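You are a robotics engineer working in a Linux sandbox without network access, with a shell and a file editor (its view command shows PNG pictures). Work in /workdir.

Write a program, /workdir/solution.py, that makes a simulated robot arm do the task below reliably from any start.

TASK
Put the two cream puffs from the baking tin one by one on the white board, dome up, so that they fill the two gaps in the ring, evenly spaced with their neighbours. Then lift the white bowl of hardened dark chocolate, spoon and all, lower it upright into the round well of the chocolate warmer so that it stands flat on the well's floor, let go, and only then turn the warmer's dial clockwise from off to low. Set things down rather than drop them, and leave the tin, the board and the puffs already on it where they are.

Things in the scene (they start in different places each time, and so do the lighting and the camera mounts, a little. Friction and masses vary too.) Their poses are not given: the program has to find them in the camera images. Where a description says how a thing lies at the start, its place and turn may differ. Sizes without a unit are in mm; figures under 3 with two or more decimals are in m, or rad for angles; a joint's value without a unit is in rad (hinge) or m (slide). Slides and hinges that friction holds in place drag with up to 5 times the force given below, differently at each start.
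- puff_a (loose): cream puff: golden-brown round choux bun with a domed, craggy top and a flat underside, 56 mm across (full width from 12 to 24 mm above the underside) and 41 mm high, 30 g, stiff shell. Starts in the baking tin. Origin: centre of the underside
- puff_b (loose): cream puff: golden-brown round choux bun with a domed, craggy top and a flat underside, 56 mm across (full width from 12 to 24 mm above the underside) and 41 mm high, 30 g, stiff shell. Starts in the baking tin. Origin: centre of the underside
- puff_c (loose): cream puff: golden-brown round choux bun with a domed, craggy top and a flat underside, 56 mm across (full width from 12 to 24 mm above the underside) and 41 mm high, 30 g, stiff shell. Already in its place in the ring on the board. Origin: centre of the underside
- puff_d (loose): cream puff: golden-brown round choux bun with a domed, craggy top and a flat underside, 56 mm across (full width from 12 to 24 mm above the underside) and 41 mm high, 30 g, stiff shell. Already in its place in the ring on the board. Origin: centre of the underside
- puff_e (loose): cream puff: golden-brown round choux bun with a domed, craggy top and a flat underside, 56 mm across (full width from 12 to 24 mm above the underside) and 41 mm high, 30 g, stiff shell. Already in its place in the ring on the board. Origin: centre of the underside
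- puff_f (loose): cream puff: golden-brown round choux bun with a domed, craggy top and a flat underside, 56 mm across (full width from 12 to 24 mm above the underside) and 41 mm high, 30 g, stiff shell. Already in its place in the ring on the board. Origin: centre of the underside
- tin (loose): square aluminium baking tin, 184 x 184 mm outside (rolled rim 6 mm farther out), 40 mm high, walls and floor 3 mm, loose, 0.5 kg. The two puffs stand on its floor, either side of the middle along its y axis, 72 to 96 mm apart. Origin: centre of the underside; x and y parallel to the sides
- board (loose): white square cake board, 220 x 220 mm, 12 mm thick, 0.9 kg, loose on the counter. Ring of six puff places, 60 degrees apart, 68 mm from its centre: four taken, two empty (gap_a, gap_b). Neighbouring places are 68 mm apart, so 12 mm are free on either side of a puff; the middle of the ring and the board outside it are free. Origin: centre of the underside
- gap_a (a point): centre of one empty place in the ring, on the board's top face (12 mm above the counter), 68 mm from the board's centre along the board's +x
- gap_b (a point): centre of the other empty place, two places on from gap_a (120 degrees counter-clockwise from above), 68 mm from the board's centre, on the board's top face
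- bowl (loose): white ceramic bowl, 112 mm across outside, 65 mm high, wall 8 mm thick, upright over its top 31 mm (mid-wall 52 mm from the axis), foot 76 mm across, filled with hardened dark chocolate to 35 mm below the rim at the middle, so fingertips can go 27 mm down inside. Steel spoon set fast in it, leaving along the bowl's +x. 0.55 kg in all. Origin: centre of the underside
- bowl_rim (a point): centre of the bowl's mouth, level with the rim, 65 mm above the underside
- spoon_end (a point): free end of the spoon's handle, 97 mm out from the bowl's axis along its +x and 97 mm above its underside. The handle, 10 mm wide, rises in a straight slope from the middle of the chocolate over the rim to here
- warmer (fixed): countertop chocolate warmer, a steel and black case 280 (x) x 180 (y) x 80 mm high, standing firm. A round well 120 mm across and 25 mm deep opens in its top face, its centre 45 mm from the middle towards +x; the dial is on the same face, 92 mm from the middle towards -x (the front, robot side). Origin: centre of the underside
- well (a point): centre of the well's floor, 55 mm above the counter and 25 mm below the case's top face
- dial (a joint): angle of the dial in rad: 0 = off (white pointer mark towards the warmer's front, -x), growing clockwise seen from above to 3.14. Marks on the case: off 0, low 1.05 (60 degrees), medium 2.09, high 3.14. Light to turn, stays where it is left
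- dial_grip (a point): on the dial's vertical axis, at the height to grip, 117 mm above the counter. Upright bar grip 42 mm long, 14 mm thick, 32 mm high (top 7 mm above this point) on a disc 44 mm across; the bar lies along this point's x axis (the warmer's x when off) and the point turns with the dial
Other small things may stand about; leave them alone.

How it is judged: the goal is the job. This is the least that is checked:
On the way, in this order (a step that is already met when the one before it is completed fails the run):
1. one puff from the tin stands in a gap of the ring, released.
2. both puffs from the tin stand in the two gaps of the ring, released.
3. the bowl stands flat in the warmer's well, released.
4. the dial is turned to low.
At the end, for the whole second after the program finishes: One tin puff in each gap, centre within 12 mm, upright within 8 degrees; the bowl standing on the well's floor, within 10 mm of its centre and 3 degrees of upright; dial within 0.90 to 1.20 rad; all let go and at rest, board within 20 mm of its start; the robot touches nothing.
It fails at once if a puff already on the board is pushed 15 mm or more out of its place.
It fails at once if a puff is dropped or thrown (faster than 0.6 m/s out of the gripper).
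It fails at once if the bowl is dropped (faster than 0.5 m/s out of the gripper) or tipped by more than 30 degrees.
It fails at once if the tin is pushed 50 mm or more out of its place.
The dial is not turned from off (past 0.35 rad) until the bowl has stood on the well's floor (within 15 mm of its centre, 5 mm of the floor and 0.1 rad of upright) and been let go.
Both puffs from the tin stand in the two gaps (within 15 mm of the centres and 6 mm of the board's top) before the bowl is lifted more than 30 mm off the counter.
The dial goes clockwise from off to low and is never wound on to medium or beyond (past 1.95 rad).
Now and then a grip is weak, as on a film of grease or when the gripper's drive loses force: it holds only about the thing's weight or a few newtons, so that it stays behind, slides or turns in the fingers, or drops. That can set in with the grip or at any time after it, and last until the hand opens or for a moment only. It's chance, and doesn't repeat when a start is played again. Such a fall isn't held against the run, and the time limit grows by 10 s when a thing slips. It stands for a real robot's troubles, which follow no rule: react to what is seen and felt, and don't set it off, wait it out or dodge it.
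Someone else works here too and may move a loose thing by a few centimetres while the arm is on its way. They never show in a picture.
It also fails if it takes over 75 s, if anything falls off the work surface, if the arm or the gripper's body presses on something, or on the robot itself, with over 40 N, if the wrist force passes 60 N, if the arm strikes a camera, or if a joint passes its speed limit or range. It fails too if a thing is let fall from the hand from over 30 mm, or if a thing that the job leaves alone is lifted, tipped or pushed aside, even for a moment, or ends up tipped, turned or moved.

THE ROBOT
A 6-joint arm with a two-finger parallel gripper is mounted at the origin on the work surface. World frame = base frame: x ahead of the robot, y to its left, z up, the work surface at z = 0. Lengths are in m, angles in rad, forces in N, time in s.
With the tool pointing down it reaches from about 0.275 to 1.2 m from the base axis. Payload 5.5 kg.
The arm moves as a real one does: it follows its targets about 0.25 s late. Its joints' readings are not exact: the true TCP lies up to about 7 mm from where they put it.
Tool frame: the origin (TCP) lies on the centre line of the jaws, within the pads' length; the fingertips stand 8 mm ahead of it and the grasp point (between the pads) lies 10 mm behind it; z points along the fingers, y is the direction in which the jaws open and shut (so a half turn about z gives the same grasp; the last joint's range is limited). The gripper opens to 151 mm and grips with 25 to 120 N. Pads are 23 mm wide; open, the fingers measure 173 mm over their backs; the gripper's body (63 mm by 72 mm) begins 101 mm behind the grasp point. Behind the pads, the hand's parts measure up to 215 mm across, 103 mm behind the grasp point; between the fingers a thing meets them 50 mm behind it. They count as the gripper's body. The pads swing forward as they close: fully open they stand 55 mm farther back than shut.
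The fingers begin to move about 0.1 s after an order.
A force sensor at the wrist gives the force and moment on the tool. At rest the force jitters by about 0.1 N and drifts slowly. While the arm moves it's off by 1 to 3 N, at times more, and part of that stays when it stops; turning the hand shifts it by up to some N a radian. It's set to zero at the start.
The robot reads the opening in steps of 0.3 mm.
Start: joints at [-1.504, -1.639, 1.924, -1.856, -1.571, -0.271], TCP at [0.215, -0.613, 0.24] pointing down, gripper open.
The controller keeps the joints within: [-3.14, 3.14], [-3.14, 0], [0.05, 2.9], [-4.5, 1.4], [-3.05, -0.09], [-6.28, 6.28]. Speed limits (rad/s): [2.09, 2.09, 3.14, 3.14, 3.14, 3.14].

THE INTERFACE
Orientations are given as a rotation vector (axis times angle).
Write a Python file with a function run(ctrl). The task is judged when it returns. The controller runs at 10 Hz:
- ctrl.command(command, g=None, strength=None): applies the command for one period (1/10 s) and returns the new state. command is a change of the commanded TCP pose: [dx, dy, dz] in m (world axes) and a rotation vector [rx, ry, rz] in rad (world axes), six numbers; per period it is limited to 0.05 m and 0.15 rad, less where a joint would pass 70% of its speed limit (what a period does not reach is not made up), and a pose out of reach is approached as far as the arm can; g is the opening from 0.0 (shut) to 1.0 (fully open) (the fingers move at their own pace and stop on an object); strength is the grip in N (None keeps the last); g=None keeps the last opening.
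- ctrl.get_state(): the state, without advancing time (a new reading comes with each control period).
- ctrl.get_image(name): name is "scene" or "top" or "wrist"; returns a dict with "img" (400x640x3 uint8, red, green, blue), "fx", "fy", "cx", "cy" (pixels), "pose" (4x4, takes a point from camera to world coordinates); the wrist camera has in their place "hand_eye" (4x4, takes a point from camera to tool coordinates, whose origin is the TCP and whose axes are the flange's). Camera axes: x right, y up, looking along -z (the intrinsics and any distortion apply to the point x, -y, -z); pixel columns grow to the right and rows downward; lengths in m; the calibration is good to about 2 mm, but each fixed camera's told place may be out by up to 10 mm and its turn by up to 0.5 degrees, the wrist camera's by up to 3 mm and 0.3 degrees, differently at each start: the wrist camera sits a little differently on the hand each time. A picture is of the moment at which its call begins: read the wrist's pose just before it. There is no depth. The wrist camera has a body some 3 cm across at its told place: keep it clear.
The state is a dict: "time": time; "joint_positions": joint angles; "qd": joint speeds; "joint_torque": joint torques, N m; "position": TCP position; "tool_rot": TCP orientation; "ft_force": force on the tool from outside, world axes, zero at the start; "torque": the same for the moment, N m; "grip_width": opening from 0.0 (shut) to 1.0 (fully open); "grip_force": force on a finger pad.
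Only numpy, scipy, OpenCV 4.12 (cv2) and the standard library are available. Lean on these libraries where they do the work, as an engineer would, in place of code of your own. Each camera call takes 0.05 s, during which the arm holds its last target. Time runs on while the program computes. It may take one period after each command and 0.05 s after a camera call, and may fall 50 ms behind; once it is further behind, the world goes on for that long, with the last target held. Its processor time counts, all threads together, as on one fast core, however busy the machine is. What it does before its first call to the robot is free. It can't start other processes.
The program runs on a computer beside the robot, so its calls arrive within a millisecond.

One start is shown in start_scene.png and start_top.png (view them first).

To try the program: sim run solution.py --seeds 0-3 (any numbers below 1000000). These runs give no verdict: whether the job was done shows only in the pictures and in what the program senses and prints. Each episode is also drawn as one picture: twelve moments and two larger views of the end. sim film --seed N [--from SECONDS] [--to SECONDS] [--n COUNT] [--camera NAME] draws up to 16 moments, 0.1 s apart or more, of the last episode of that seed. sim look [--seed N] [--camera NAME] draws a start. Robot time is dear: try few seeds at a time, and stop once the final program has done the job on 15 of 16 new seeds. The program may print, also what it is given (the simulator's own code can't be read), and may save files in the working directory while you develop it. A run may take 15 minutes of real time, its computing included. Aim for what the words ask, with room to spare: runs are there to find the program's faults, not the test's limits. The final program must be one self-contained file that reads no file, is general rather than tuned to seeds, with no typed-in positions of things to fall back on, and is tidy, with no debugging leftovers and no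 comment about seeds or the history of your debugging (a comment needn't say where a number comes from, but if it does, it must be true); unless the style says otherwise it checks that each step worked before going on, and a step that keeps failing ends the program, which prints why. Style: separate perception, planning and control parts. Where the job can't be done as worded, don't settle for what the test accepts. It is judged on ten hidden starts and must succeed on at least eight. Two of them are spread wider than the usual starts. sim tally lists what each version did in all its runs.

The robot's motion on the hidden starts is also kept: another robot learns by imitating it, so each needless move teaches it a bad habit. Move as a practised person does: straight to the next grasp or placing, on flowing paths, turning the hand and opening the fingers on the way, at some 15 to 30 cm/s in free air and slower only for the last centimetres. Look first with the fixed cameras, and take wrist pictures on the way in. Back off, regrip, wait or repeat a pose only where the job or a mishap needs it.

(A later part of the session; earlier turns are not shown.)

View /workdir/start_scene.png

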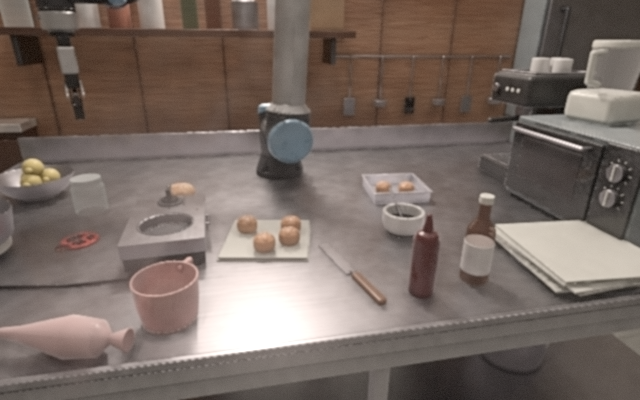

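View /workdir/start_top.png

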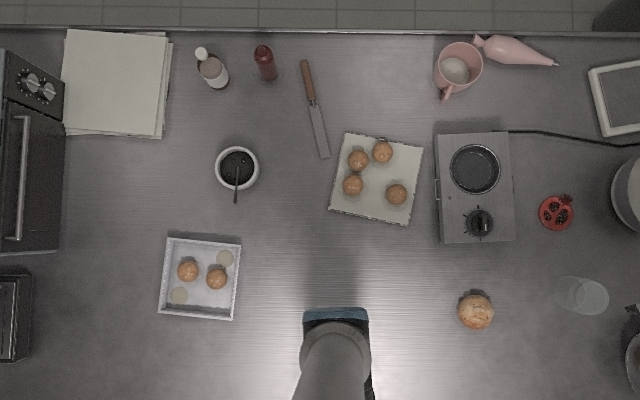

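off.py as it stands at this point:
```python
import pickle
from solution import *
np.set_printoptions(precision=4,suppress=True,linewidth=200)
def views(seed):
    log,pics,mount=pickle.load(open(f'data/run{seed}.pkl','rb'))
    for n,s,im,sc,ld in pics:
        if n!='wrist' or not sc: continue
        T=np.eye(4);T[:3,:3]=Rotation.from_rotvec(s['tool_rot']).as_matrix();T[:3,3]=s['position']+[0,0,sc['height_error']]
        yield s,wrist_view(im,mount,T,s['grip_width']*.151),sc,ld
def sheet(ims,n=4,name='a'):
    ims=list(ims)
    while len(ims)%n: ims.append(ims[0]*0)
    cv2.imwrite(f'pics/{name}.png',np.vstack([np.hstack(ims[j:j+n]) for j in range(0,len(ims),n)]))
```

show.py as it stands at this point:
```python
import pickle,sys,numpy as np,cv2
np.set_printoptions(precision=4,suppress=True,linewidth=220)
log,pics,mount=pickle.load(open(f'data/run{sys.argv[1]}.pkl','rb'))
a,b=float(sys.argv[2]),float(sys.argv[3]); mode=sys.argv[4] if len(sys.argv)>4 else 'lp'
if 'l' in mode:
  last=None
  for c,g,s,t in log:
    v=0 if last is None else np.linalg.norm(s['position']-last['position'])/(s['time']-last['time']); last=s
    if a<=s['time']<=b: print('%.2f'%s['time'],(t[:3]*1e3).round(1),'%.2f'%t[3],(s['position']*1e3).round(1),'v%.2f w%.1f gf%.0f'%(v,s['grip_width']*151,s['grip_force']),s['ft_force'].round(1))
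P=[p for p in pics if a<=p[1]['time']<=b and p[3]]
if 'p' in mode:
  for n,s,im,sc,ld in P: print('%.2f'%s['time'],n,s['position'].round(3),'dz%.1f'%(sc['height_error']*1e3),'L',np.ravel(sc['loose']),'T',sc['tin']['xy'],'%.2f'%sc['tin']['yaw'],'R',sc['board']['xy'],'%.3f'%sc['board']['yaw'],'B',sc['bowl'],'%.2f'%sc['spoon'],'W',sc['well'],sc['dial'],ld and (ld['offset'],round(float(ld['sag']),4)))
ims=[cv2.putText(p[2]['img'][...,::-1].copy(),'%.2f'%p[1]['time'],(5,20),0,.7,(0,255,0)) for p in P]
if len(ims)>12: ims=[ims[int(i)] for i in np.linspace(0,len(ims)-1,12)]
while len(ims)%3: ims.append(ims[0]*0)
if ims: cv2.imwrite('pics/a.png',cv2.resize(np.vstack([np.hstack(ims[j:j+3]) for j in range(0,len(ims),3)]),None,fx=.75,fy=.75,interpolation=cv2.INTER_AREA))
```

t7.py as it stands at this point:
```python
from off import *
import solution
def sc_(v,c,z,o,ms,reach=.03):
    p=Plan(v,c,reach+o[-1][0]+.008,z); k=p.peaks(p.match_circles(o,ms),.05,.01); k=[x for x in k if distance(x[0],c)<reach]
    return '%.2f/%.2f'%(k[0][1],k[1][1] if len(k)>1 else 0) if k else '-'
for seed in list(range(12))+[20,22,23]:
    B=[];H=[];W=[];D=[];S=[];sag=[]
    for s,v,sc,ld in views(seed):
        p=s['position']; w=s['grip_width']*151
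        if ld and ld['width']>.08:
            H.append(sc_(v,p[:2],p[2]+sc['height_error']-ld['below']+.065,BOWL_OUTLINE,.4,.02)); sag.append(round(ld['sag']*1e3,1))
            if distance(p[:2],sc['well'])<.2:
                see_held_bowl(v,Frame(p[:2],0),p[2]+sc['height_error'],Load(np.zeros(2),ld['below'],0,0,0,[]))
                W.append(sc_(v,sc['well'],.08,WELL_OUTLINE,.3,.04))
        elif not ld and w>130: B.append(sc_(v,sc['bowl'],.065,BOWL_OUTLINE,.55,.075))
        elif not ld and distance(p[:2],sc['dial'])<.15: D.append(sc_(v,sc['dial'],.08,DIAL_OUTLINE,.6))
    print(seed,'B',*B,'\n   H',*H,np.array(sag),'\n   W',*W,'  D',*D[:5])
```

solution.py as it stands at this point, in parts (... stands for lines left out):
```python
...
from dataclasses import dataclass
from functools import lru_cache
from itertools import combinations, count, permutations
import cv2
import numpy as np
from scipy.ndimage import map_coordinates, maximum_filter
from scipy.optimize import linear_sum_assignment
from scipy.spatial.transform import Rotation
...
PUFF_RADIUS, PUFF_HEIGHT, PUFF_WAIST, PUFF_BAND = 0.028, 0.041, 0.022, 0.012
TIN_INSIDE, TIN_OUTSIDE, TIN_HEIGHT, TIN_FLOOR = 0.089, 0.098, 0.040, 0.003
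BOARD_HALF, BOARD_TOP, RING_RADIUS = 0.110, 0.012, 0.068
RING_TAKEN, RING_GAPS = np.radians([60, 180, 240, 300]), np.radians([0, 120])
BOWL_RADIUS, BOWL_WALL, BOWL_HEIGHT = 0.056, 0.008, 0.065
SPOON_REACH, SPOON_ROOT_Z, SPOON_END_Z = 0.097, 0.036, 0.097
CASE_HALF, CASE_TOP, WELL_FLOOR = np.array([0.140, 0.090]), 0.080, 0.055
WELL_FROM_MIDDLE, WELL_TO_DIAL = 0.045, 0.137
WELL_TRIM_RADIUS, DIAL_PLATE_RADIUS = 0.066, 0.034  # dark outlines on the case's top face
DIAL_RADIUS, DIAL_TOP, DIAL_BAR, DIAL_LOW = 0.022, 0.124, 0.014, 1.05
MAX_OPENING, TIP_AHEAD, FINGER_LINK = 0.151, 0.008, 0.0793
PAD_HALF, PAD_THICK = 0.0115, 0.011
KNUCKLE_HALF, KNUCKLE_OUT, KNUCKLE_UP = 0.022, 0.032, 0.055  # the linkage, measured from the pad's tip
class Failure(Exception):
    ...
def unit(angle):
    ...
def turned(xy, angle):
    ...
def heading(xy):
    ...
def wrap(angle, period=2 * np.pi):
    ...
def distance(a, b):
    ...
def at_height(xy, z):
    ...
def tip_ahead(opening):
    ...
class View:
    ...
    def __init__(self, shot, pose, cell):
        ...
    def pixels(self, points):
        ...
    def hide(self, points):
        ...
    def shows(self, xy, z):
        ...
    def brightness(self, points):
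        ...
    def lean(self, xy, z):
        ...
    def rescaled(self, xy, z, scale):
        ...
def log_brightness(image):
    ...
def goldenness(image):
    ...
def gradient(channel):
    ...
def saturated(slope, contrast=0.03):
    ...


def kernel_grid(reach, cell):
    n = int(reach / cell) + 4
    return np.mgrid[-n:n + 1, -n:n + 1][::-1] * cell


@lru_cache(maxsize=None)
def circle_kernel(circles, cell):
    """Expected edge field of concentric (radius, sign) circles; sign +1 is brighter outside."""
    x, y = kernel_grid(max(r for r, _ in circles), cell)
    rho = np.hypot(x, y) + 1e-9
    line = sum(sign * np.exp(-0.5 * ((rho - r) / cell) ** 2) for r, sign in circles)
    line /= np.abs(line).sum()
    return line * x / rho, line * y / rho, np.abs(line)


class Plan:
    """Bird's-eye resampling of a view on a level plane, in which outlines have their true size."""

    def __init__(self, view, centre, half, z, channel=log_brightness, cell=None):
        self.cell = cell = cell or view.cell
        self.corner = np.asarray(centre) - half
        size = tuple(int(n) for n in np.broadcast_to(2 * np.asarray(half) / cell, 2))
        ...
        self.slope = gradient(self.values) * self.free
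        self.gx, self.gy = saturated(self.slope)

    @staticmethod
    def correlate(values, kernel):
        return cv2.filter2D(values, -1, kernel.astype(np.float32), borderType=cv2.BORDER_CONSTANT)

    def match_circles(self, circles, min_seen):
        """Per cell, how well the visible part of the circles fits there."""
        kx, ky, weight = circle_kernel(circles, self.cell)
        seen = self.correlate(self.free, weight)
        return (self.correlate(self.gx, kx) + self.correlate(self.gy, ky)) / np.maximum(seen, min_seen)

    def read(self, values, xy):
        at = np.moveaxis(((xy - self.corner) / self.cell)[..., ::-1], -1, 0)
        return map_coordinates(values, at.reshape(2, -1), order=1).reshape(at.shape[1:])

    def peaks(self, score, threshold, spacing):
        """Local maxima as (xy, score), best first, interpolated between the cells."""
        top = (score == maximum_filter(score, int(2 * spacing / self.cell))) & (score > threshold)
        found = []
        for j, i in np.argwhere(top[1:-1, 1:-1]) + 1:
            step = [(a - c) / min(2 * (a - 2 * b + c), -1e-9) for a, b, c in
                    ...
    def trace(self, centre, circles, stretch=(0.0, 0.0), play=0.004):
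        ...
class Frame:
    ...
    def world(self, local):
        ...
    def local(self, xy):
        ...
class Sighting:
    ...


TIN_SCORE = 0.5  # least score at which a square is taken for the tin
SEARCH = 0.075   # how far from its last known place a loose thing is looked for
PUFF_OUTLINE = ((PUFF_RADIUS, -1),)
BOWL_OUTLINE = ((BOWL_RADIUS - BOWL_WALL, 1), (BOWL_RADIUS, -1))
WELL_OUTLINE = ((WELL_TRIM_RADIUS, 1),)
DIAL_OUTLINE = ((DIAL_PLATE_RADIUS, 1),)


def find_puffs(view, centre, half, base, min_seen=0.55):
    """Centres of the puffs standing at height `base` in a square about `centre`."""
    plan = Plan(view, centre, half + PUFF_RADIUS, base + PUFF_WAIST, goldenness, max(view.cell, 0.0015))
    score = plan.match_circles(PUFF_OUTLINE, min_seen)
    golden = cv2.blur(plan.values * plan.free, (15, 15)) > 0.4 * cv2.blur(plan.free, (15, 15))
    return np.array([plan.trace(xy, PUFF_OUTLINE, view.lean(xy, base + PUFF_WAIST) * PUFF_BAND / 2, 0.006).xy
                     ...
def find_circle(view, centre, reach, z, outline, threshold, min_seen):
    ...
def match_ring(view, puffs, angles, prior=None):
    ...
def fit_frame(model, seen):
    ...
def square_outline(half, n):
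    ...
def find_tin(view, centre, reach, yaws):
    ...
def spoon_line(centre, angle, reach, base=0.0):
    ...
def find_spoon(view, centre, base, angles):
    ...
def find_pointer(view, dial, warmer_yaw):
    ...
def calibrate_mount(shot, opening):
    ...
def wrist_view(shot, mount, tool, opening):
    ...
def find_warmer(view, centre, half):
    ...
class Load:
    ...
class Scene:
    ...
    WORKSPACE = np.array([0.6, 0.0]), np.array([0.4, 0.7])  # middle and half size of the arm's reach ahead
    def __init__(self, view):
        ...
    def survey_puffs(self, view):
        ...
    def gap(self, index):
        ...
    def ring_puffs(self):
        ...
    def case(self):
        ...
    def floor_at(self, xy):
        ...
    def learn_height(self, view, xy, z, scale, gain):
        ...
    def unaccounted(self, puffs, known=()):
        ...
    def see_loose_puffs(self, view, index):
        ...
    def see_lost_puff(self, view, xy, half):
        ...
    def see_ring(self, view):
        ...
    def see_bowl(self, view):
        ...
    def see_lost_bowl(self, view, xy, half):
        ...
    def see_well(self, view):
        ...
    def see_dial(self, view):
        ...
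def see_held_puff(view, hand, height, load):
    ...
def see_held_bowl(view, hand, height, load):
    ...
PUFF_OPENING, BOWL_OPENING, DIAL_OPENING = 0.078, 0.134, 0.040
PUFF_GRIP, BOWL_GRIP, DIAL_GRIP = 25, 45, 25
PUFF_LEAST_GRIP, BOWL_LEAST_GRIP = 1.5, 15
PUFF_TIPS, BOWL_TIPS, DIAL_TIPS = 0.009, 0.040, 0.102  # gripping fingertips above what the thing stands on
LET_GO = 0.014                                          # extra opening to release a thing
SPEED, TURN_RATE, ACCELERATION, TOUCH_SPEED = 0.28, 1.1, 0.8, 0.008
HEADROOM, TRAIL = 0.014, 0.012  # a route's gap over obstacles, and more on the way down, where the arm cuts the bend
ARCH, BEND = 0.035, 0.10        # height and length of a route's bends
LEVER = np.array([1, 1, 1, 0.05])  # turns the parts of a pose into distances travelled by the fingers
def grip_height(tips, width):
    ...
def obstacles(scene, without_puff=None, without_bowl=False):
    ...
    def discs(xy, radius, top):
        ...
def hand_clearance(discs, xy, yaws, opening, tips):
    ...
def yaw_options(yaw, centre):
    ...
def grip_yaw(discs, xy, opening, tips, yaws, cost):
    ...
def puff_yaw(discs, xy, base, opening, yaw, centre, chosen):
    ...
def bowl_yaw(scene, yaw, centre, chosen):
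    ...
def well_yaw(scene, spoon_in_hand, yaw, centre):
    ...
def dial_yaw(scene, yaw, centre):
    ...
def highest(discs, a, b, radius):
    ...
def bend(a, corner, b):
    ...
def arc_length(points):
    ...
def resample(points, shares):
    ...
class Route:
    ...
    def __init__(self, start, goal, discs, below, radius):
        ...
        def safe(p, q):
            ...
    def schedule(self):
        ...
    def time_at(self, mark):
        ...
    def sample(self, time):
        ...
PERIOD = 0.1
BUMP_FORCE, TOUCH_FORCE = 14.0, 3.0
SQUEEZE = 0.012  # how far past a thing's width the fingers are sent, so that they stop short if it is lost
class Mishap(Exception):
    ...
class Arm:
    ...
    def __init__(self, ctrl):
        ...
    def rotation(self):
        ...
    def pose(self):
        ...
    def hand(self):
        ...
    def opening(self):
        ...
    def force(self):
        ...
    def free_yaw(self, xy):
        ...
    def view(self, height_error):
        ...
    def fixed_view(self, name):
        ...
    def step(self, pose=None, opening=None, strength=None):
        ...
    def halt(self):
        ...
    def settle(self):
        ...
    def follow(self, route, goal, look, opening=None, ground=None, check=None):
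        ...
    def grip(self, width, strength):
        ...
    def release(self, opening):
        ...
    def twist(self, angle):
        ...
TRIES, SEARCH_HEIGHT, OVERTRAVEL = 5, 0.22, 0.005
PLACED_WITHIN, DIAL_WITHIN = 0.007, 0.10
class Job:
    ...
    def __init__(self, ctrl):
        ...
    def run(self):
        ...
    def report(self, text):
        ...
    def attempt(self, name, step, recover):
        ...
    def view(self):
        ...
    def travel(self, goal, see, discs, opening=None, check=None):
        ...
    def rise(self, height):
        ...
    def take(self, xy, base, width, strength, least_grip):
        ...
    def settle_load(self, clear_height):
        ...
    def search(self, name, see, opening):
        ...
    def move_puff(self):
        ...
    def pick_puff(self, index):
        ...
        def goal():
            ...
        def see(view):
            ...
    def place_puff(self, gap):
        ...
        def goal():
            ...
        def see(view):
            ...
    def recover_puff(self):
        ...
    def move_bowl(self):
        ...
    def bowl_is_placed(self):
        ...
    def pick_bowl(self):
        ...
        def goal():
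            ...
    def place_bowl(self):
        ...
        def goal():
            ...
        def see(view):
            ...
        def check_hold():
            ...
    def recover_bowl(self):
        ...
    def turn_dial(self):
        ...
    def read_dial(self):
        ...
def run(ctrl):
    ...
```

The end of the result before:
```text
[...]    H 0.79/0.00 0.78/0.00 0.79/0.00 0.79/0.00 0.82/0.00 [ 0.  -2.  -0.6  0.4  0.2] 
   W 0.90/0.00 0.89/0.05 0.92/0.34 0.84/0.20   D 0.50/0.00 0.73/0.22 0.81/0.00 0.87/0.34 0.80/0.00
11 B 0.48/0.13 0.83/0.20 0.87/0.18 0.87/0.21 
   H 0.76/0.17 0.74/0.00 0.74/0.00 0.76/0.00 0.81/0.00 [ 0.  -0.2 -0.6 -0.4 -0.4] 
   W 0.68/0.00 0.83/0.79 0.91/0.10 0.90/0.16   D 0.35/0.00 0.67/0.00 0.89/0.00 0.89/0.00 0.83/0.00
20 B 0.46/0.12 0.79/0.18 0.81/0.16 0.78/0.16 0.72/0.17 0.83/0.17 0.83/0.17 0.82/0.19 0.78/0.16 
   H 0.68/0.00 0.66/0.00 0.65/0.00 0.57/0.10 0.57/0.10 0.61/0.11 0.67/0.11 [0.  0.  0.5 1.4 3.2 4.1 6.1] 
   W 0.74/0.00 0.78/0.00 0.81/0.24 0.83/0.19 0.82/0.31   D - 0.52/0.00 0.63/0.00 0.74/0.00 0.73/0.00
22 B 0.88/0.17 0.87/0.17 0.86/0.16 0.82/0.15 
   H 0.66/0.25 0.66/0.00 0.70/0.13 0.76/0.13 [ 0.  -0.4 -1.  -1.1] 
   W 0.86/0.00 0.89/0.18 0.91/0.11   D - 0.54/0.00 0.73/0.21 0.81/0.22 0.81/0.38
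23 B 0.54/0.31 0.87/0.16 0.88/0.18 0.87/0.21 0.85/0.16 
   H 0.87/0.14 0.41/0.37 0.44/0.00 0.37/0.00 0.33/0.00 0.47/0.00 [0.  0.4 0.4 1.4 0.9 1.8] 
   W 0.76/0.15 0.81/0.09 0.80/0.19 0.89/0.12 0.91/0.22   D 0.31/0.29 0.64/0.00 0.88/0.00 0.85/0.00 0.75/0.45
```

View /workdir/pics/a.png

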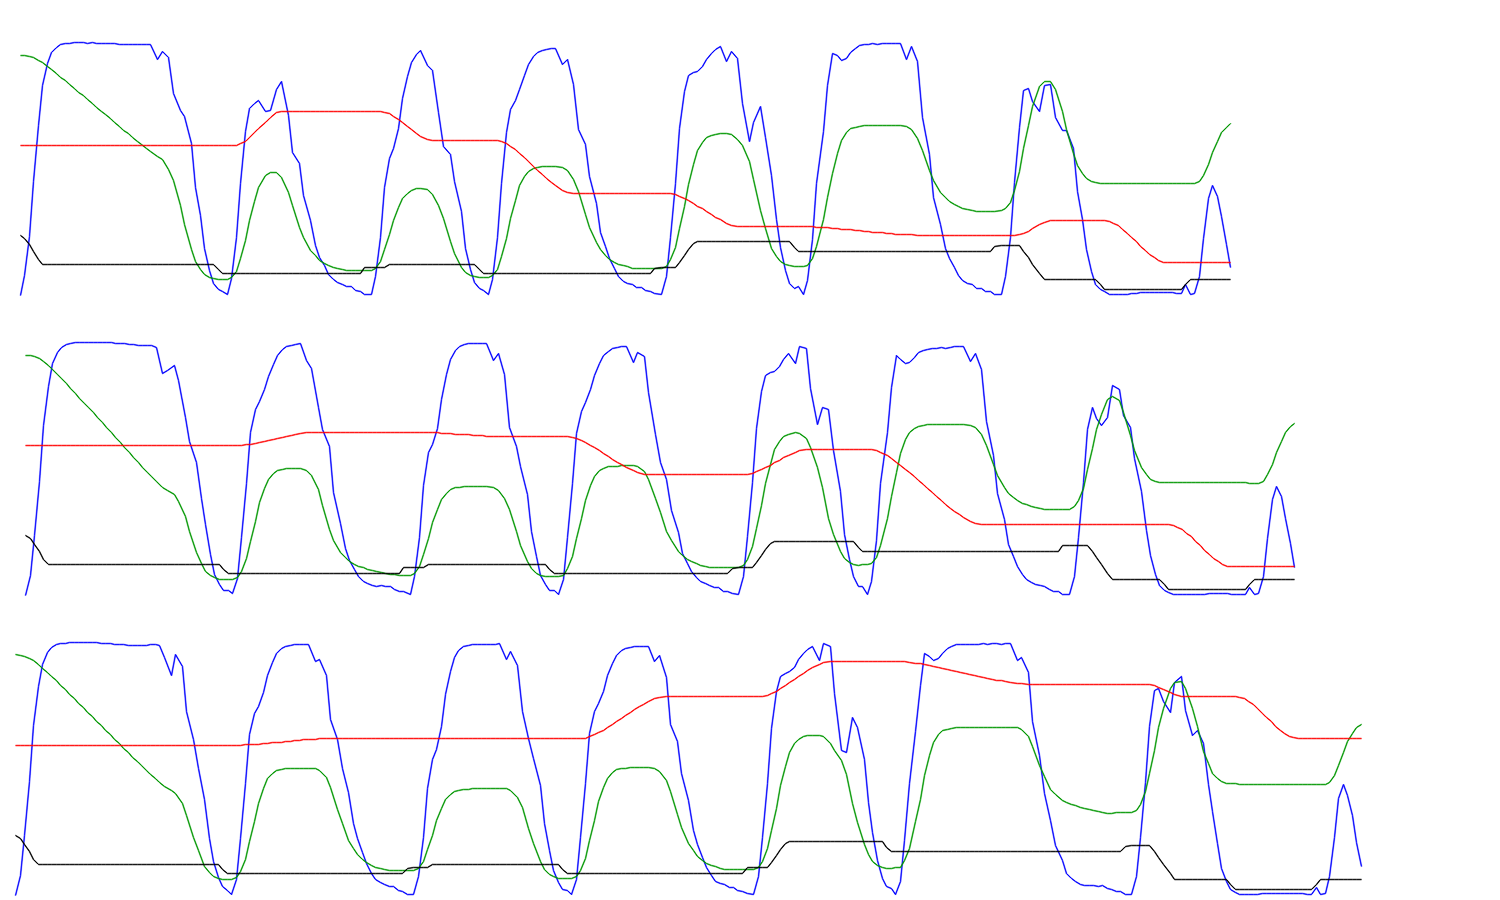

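```bash
cd /workdir; cat > t9.py <<'E'
from off import *
ims=[]
for seed in (3,8,23,20):
    V=[(s,v,sc,ld) for s,v,sc,ld in views(seed) if (ld and ld['width']>.08) or s['grip_width']*151>130]
    for s,v,sc,ld in (V[2],V[-6],V[-4],V[-1]):
        o=v.image[...,::-1].copy();o[v.free==0,1]//=2;ims.append(o[20:340,90:540])
sheet(ims,4)
E
python3 t9.py; python3 show.py 8 22.8 25.1 l | tail -16
```

View /workdir/pics/a.png

```text
23.45 [ 575.1 -355.    91.7] 0.29 [ 574.6 -354.7  100.5] v0.05 w109.8 gf64 [ 0.7 -0.4 -6.2]
23.60 [ 575. -355.   90.] 0.29 [ 574.6 -354.6   94.8] v0.04 w109.8 gf64 [ 0.2  0.6 -6.2]
23.70 [ 574.9 -355.    88.9] 0.29 [ 574.6 -354.6   92.3] v0.02 w109.8 gf64 [ 0.2  0.5 -5.9]
23.80 [ 574.9 -355.    87.9] 0.29 [ 574.6 -354.6   90.5] v0.02 w109.8 gf64 [ 1.2  0.6 -6. ]
23.90 [ 574.9 -355.    86.9] 0.29 [ 574.6 -354.6   89.1] v0.01 w109.8 gf64 [ 0.6  0.1 -5.9]
24.00 [ 574.9 -355.    85.9] 0.29 [ 574.6 -354.6   87.9] v0.01 w109.8 gf64 [ 0.1 -0.2 -5.7]
24.10 [ 574.9 -355.    84.9] 0.29 [ 574.6 -354.6   86.8] v0.01 w109.8 gf64 [ 0.9 -0.1 -5.8]
24.20 [ 574.9 -355.    83.9] 0.29 [ 574.6 -354.6   85.7] v0.01 w109.8 gf64 [ 0.3  0.1 -6. ]
24.30 [ 574.9 -355.    82.9] 0.29 [ 574.5 -354.5   84.7] v0.01 w109.8 gf64 [ 0.8  0.1 -5.9]
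24.40 [ 574.9 -355.    81.9] 0.29 [ 574.5 -354.5   83.7] v0.01 w109.8 gf64 [ 0.4  0.6 -6. ]
24.50 [ 574.9 -355.    80.9] 0.29 [ 574.5 -354.6   82.7] v0.01 w109.8 gf64 [ 0.6  0.5 -5.8]
24.60 [ 574.9 -355.    79.9] 0.29 [ 574.7 -354.7   82. ] v0.01 w109.8 gf64 [-0.2  1.9  3.9]
24.70 [ 574.5 -354.5   84.1] 0.29 [ 575.1 -355.2   81.8] v0.01 w109.8 gf64 [-0.8  2.1  8.3]
24.80 [ 574.7 -354.7   82. ] 0.29 [ 574.9 -355.    82. ] v0.00 w109.8 gf64 [ 0.8 -0.4 -2.2]
24.90 [ 574.7 -354.7   82. ] 0.29 [ 574.6 -354.7   82. ] v0.00 w109.8 gf64 [ 1.3 -0.3 -2.2]
25.00 [ 574.7 -354.7   82. ] 0.29 [ 574.7 -354.7   82.1] v0.00 w122.9 gf0 [1.2 0.5 0.7]
```

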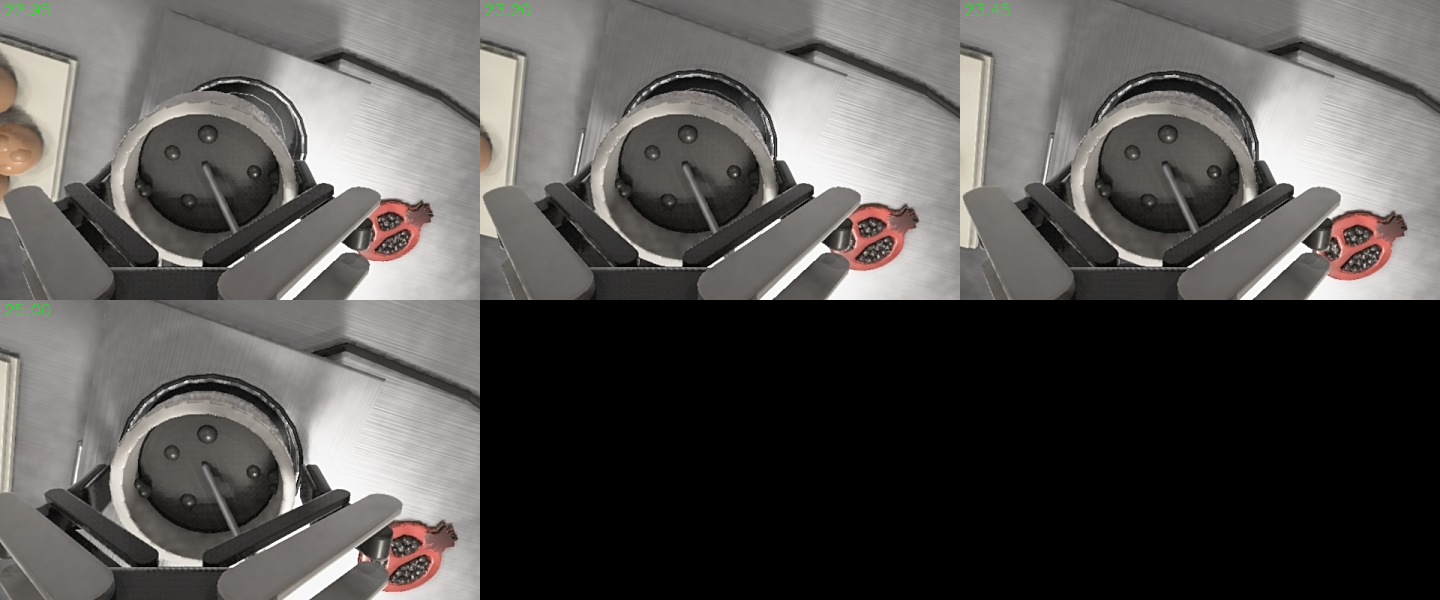

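```bash
cd /workdir; python3 t9.py
```

View /workdir/pics/a.png

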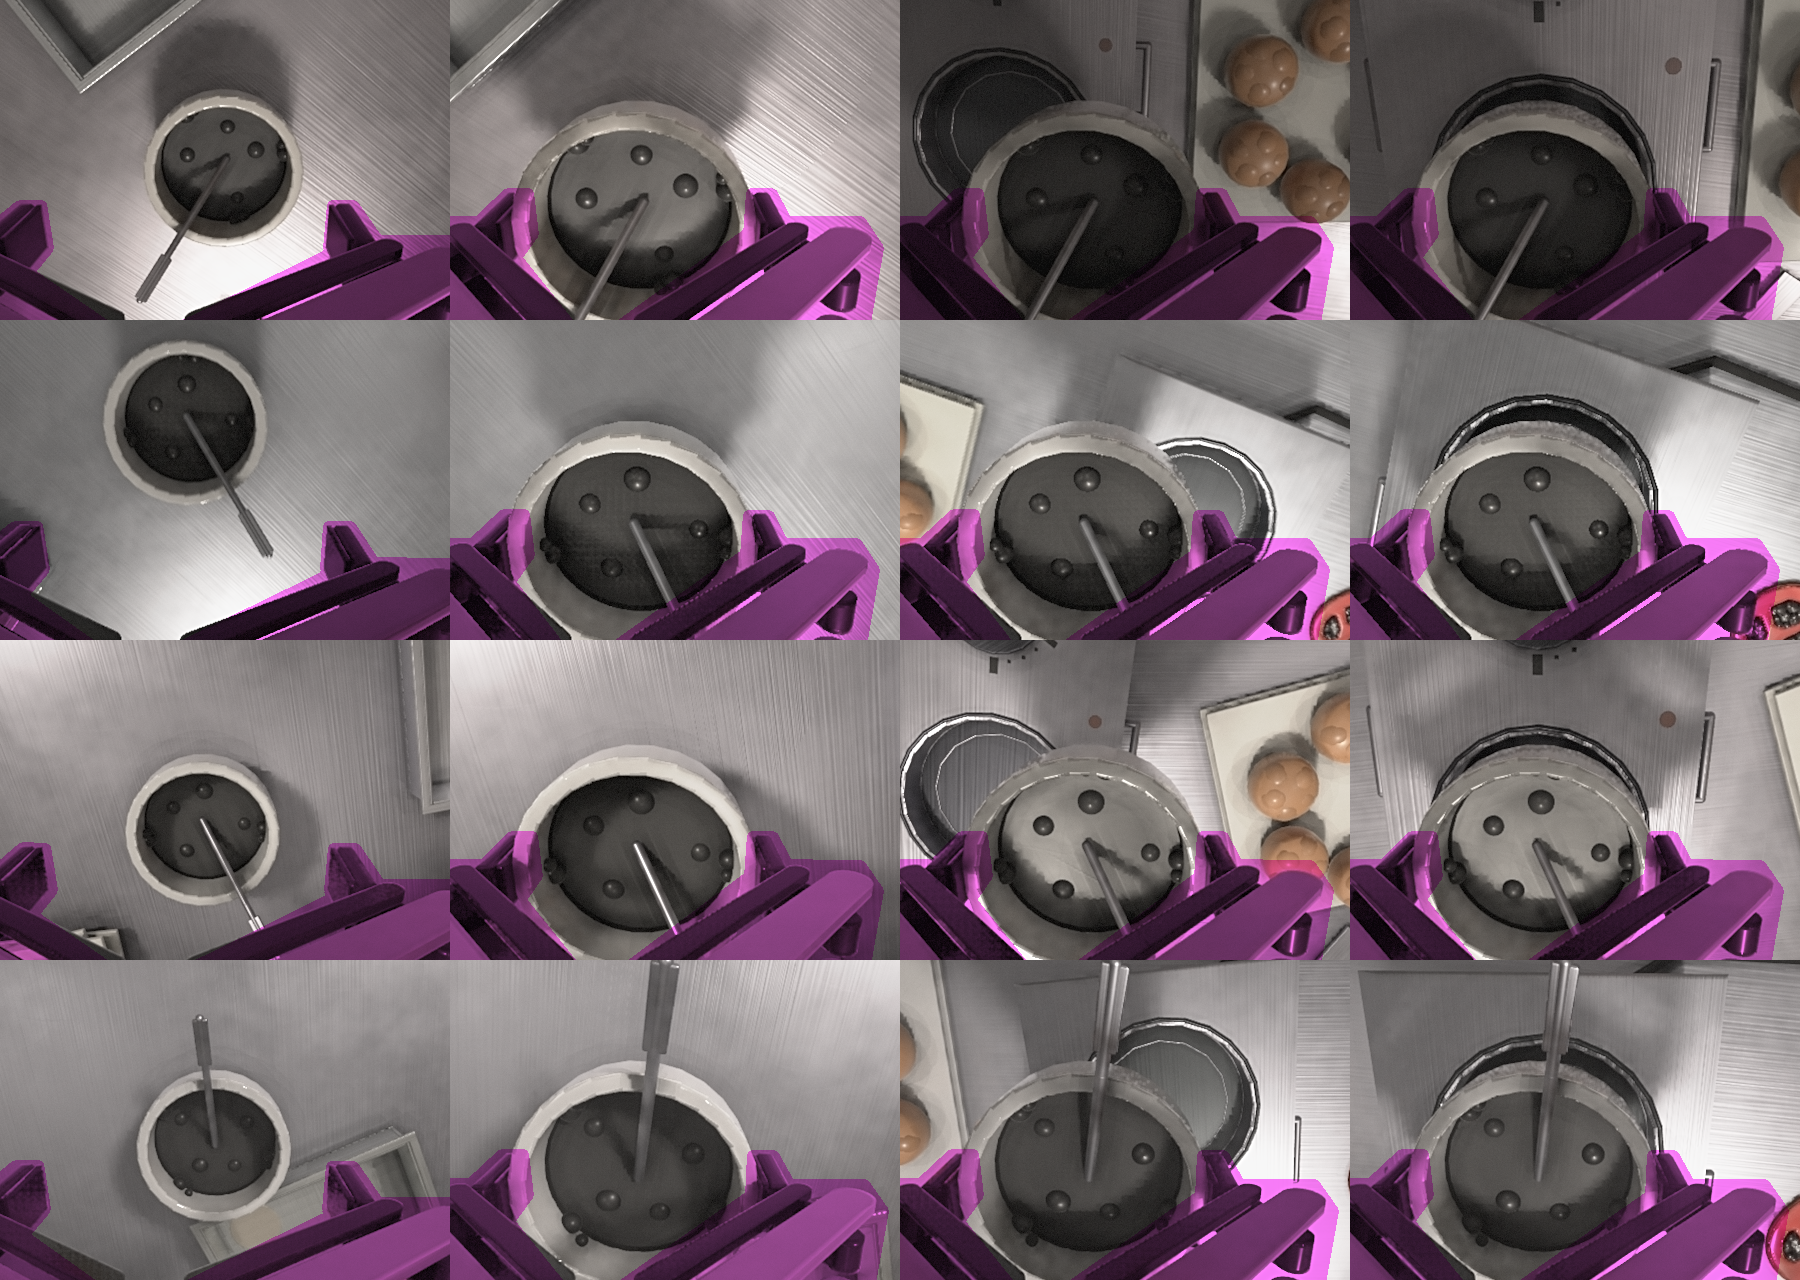

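```bash
cd /workdir; python3 - <<'E'
s=open('solution.py').read()
def rep(a,b):
    global s
    assert s.count(a)>=1,a
    s=s.replace(a,b)
def cut(a,b,new):
    global s
    i=s.index(a);j=s.index(b,i) if b else len(s); s=s[:i]+new+s[j:]
cut("@lru_cache","class Plan",'''@lru_cache(maxsize=None)
def circle_kernel(circles, cell):
    """Signed weight and outward direction, per cell, of (radius, sign) circles; sign +1 is brighter outside."""
    x, y = kernel_grid(max(r for r, _ in circles), cell)
    line = sum(sign * np.exp(-0.5 * ((np.hypot(x, y) - r) / cell) ** 2) for r, sign in circles)
    return line / np.abs(line).sum(), np.arctan2(y, x)


''')
cut("    def match_circles","    def read(",'''    def match_circles(self, circles, min_seen):
        """Per cell, how well the visible part of the circles fits there."""
        line, angle = circle_kernel(circles, self.cell)
        fit = self.correlate(self.gx, line * np.cos(angle)) + self.correlate(self.gy, line * np.sin(angle))
        if circles in GLOSSY:
            along = (self.correlate(self.gx ** 2 - self.gy ** 2, np.abs(line) * np.cos(2 * angle))
                     + self.correlate(2 * self.gx * self.gy, np.abs(line) * np.sin(2 * angle)))
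            fit = (fit + along) / 2
        return fit / np.maximum(self.correlate(self.free, np.abs(line)), min_seen)

''')
rep("DIAL_OUTLINE = ((DIAL_PLATE_RADIUS, 1),)\n","DIAL_OUTLINE = ((DIAL_PLATE_RADIUS, 1),)\nGLOSSY = (BOWL_OUTLINE,)  # glare can reverse their contrast, so an edge's direction alone earns half the score\n")
open('solution.py','w').write(s)
E
sed -i 's/Load(np.zeros(2),ld\[.below.\],0,0,0,\[\])/Load(np.zeros(2),ld["below"],0,0,0,[])/' t7.py; python3 t7.py | grep -v W | cut -c1-90; cat > t10.py <<'E'
from off import *
for f in [f's{i}' for i in range(16)]+['run20','run22','run23']:
    d=pickle.load(open(f'data/{f}.pkl','rb')); t=d['top'] if f[0]=='s' else d[1][1][2]; v=View(t,t['pose'],.002)
    p=Plan(v,*Scene.WORKSPACE,.065); print(f,[(x.round(2).tolist(),round(float(s),2)) for x,s in p.peaks(p.match_circles(BOWL_OUTLINE,1),.2,.02)[:3]])
E
python3 t10.py; python3 show.py 6 5.3 9.1 l | awk 'NR<8 || NR>22'
```

```text
0 B 0.54/0.13 0.58/0.13 0.66/0.15 0.66/0.14 
   H 0.61/0.00 0.67/0.00 0.72/0.00 0.63/0.00 0.71/0.00 [0.  0.4 0.9 1.2 1. ] 
1 B 0.79/0.16 0.83/0.10 0.83/0.09 0.78/0.10 
   H 0.64/0.20 0.71/0.00 0.75/0.00 0.68/0.00 0.69/0.00 [ 0.  -0.2  0.3 -0.1  0.6] 
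2 B 0.73/0.15 0.64/0.11 0.67/0.11 0.67/0.11 
   H 0.64/0.00 0.68/0.00 0.76/0.00 0.78/0.00 0.83/0.00 [0.  1.3 1.8 1.8 2.5] 
3 B 0.53/0.25 0.61/0.20 0.57/0.20 0.59/0.23 0.64/0.25 
   H 0.51/0.00 0.68/0.00 0.71/0.00 0.69/0.00 0.76/0.00 0.80/0.00 [0.  0.7 2.5 3.3 4.1 4.1]
4 B 0.18/0.18 0.78/0.11 0.84/0.10 0.83/0.10 0.83/0.12 
   H 0.76/0.00 0.68/0.00 0.70/0.21 0.71/0.00 0.77/0.30 [ 0.  -0.5  0.1  0.8  0.9] 
5 B 0.78/0.16 0.86/0.16 0.87/0.17 0.84/0.13 0.78/0.15 
   H 0.74/0.00 0.69/0.00 0.69/0.00 0.69/0.25 0.72/0.28 [ 0.  -0.2  0.3  0.1 -0.1] 
6 B 0.68/0.27 0.82/0.15 0.79/0.09 0.78/0.11 0.72/0.12 
   H 0.71/0.00 0.72/0.00 0.74/0.00 0.77/0.00 0.82/0.00 [0.  0.9 1.4 2.4 2.2] 
7 B 0.82/0.13 0.83/0.15 0.87/0.19 0.86/0.18 
   H 0.72/0.00 0.66/0.00 0.68/0.00 0.73/0.00 0.74/0.00 [ 0.  -0.3 -1.1  1.4  2.3] 
8 B 0.57/0.07 0.84/0.15 0.78/0.12 0.67/0.09 0.61/0.12 
   H 0.71/0.00 0.64/0.17 0.67/0.00 0.71/0.00 0.71/0.00 0.76/0.00 [0.  1.  1.  2.2 4.4 4.7]
9 B 0.89/0.14 0.85/0.12 0.85/0.12 0.83/0.12 0.76/0.12 
   H 0.73/0.19 0.71/0.00 0.70/0.00 0.73/0.00 0.77/0.00 [0.  0.3 0.5 0.1 0.7] 
10 B 0.83/0.17 0.85/0.15 0.86/0.15 0.85/0.16 0.82/0.16 
   H 0.73/0.00 0.73/0.00 0.75/0.00 0.75/0.00 0.79/0.00 [ 0.  -2.  -0.6  0.4  0.2] 
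11 B 0.44/0.12 0.77/0.16 0.82/0.13 0.82/0.16 
   H 0.69/0.00 0.68/0.00 0.68/0.00 0.70/0.00 0.76/0.00 [ 0.  -0.2 -0.6 -0.4 -0.4] 
20 B 0.42/0.10 0.76/0.16 0.77/0.13 0.76/0.12 0.71/0.15 0.80/0.15 0.80/0.15 0.78/0.16 0.74/
   H 0.63/0.00 0.62/0.00 0.63/0.00 0.53/0.00 0.56/0.00 0.59/0.00 0.63/0.00 [0.  0.  0.5 1.
22 B 0.85/0.13 0.83/0.19 0.82/0.17 0.77/0.17 
   H 0.59/0.22 0.62/0.00 0.67/0.00 0.70/0.00 [ 0.  -0.4 -1.  -1.1] 
23 B 0.52/0.31 0.84/0.15 0.84/0.16 0.82/0.17 0.79/0.15 
   H 0.83/0.00 0.51/0.29 0.45/0.00 0.41/0.00 0.39/0.31 0.49/0.00 [0.  0.4 0.4 1.4 0.9 1.8]
s0 [([0.64, 0.26], 0.92), ([0.61, -0.33], 0.3), ([0.47, 0.25], 0.27)]
s1 [([0.63, 0.21], 0.92), ([0.57, -0.3], 0.26), ([0.83, -0.3], 0.25)]
s2 [([0.65, 0.29], 0.78), ([0.6, -0.32], 0.29), ([0.48, 0.05], 0.27)]
s3 [([0.57, 0.36], 0.61), ([0.86, -0.34], 0.33), ([0.58, -0.33], 0.27)]
s4 [([0.68, 0.21], 0.87), ([0.56, -0.32], 0.28), ([0.8, -0.28], 0.25)]
s5 [([0.63, 0.2], 0.91), ([0.57, -0.32], 0.32), ([0.45, 0.03], 0.27)]
s6 [([0.61, 0.2], 0.88), ([0.59, -0.34], 0.3), ([0.92, 0.37], 0.26)]
s7 [([0.6, 0.34], 0.84), ([0.86, -0.34], 0.32), ([0.57, -0.33], 0.3)]
s8 [([0.65, 0.29], 0.87), ([0.57, -0.35], 0.3), ([0.91, -0.3], 0.27)]
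s9 [([0.67, 0.22], 0.91), ([0.61, -0.34], 0.34), ([0.62, -0.37], 0.29)]
s10 [([0.61, 0.16], 0.91), ([0.36, 0.37], 0.29), ([0.87, -0.26], 0.28)]
s11 [([0.62, 0.25], 0.86), ([0.58, -0.34], 0.32), ([0.85, -0.33], 0.29)]
s12 [([0.55, 0.41], 0.83), ([0.58, -0.33], 0.32), ([0.87, -0.32], 0.3)]
s13 [([0.57, 0.23], 0.64), ([0.6, -0.33], 0.28), ([0.52, 0.1], 0.27)]
s14 [([0.63, 0.31], 0.91), ([0.56, -0.3], 0.33), ([0.84, -0.34], 0.25)]
s15 [([0.61, 0.34], 0.84), ([0.6, -0.32], 0.27), ([0.5, -0.54], 0.25)]
run20 [([0.53, 0.18], 0.9), ([0.83, -0.39], 0.31), ([0.58, -0.35], 0.26)]
run22 [([0.64, 0.24], 0.56), ([0.57, -0.34], 0.31), ([0.83, -0.32], 0.31)]
run23 [([0.56, 0.38], 0.89), ([0.57, -0.33], 0.31), ([0.84, -0.39], 0.27)]
5.37 [354.7 258.8  56.9] -1.23 [354.5 258.8  23.7] v0.06 w54.5 gf25 [ 0.3 -0.3 -2.3]
5.47 [355.9 257.3  83.3] -1.23 [354.9 258.7  36. ] v0.12 w54.8 gf21 [ 0.7  0.2 -0.6]
5.57 [362.9 248.2 103.2] -1.21 [356.  258.2  54. ] v0.18 w54.8 gf20 [ 0.7 -0.8  0.4]
5.67 [376.8 230.2 117.2] -1.20 [359.3 254.6  74. ] v0.21 w54.8 gf19 [-0.9  1.2  1.6]
5.77 [393.3 208.8 124. ] -1.18 [366.5 245.9  92.3] v0.22 w54.8 gf19 [-3.1  1.2  2.1]
5.87 [410.4 186.8 126.3] -1.15 [377.6 231.9 106.5] v0.23 w54.8 gf19 [-0.9  1.7  0.4]
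5.97 [427.5 164.6 126.4] -1.13 [391.4 214.3 115.9] v0.24 w54.8 gf19 [-0.5  1.6  1.3]
7.77 [576.2 -22.2  27.4] -0.92 [576.2 -22.1  33.6] v0.04 w54.8 gf19 [-0.1  0.  -0.1]
7.87 [576.2 -22.2  26.4] -0.92 [576.2 -22.1  30.7] v0.03 w54.8 gf19 [-0.4  0.1  0.2]
7.97 [576.2 -22.2  25.4] -0.92 [576.2 -22.2  28.7] v0.02 w54.8 gf19 [-0.4 -0.1  0. ]
8.07 [576.2 -22.2  24.4] -0.92 [576.2 -22.1  27.2] v0.02 w54.8 gf19 [-0.6 -0.3 -0.5]
8.17 [576.2 -22.2  23.4] -0.92 [576.2 -22.1  25.9] v0.01 w54.8 gf19 [-0.5 -0.   0. ]
8.27 [576.2 -22.2  22.4] -0.92 [576.3 -22.2  24.9] v0.01 w54.8 gf19 [-0.6 -0.1  2.1]
8.37 [576.2 -22.2  21.4] -0.92 [576.3 -22.2  23.9] v0.01 w54.8 gf19 [-0.9 -0.2  2.4]
8.47 [576.2 -22.2  20.4] -0.92 [576.4 -22.2  22.9] v0.01 w54.8 gf19 [-0.8  0.1  2.2]
8.57 [576.2 -22.2  19.4] -0.92 [576.4 -22.2  21.9] v0.01 w54.8 gf19 [-0.6  0.4  2.6]
8.67 [576.2 -22.2  19.4] -0.92 [576.4 -22.2  21. ] v0.01 w54.8 gf19 [-0.5  0.2  2.4]
8.77 [576.2 -22.2  19.4] -0.92 [576.4 -22.2  20.3] v0.01 w54.8 gf19 [-0.5  0.3  2.6]
8.87 [576.2 -22.2  19.4] -0.92 [576.3 -22.2  19.9] v0.00 w54.8 gf19 [-0.6  0.1  2.6]
8.97 [576.2 -22.2  19.4] -0.92 [576.2 -22.2  19.6] v0.00 w68.2 gf0 [-0.3  0.4  0.4]
```

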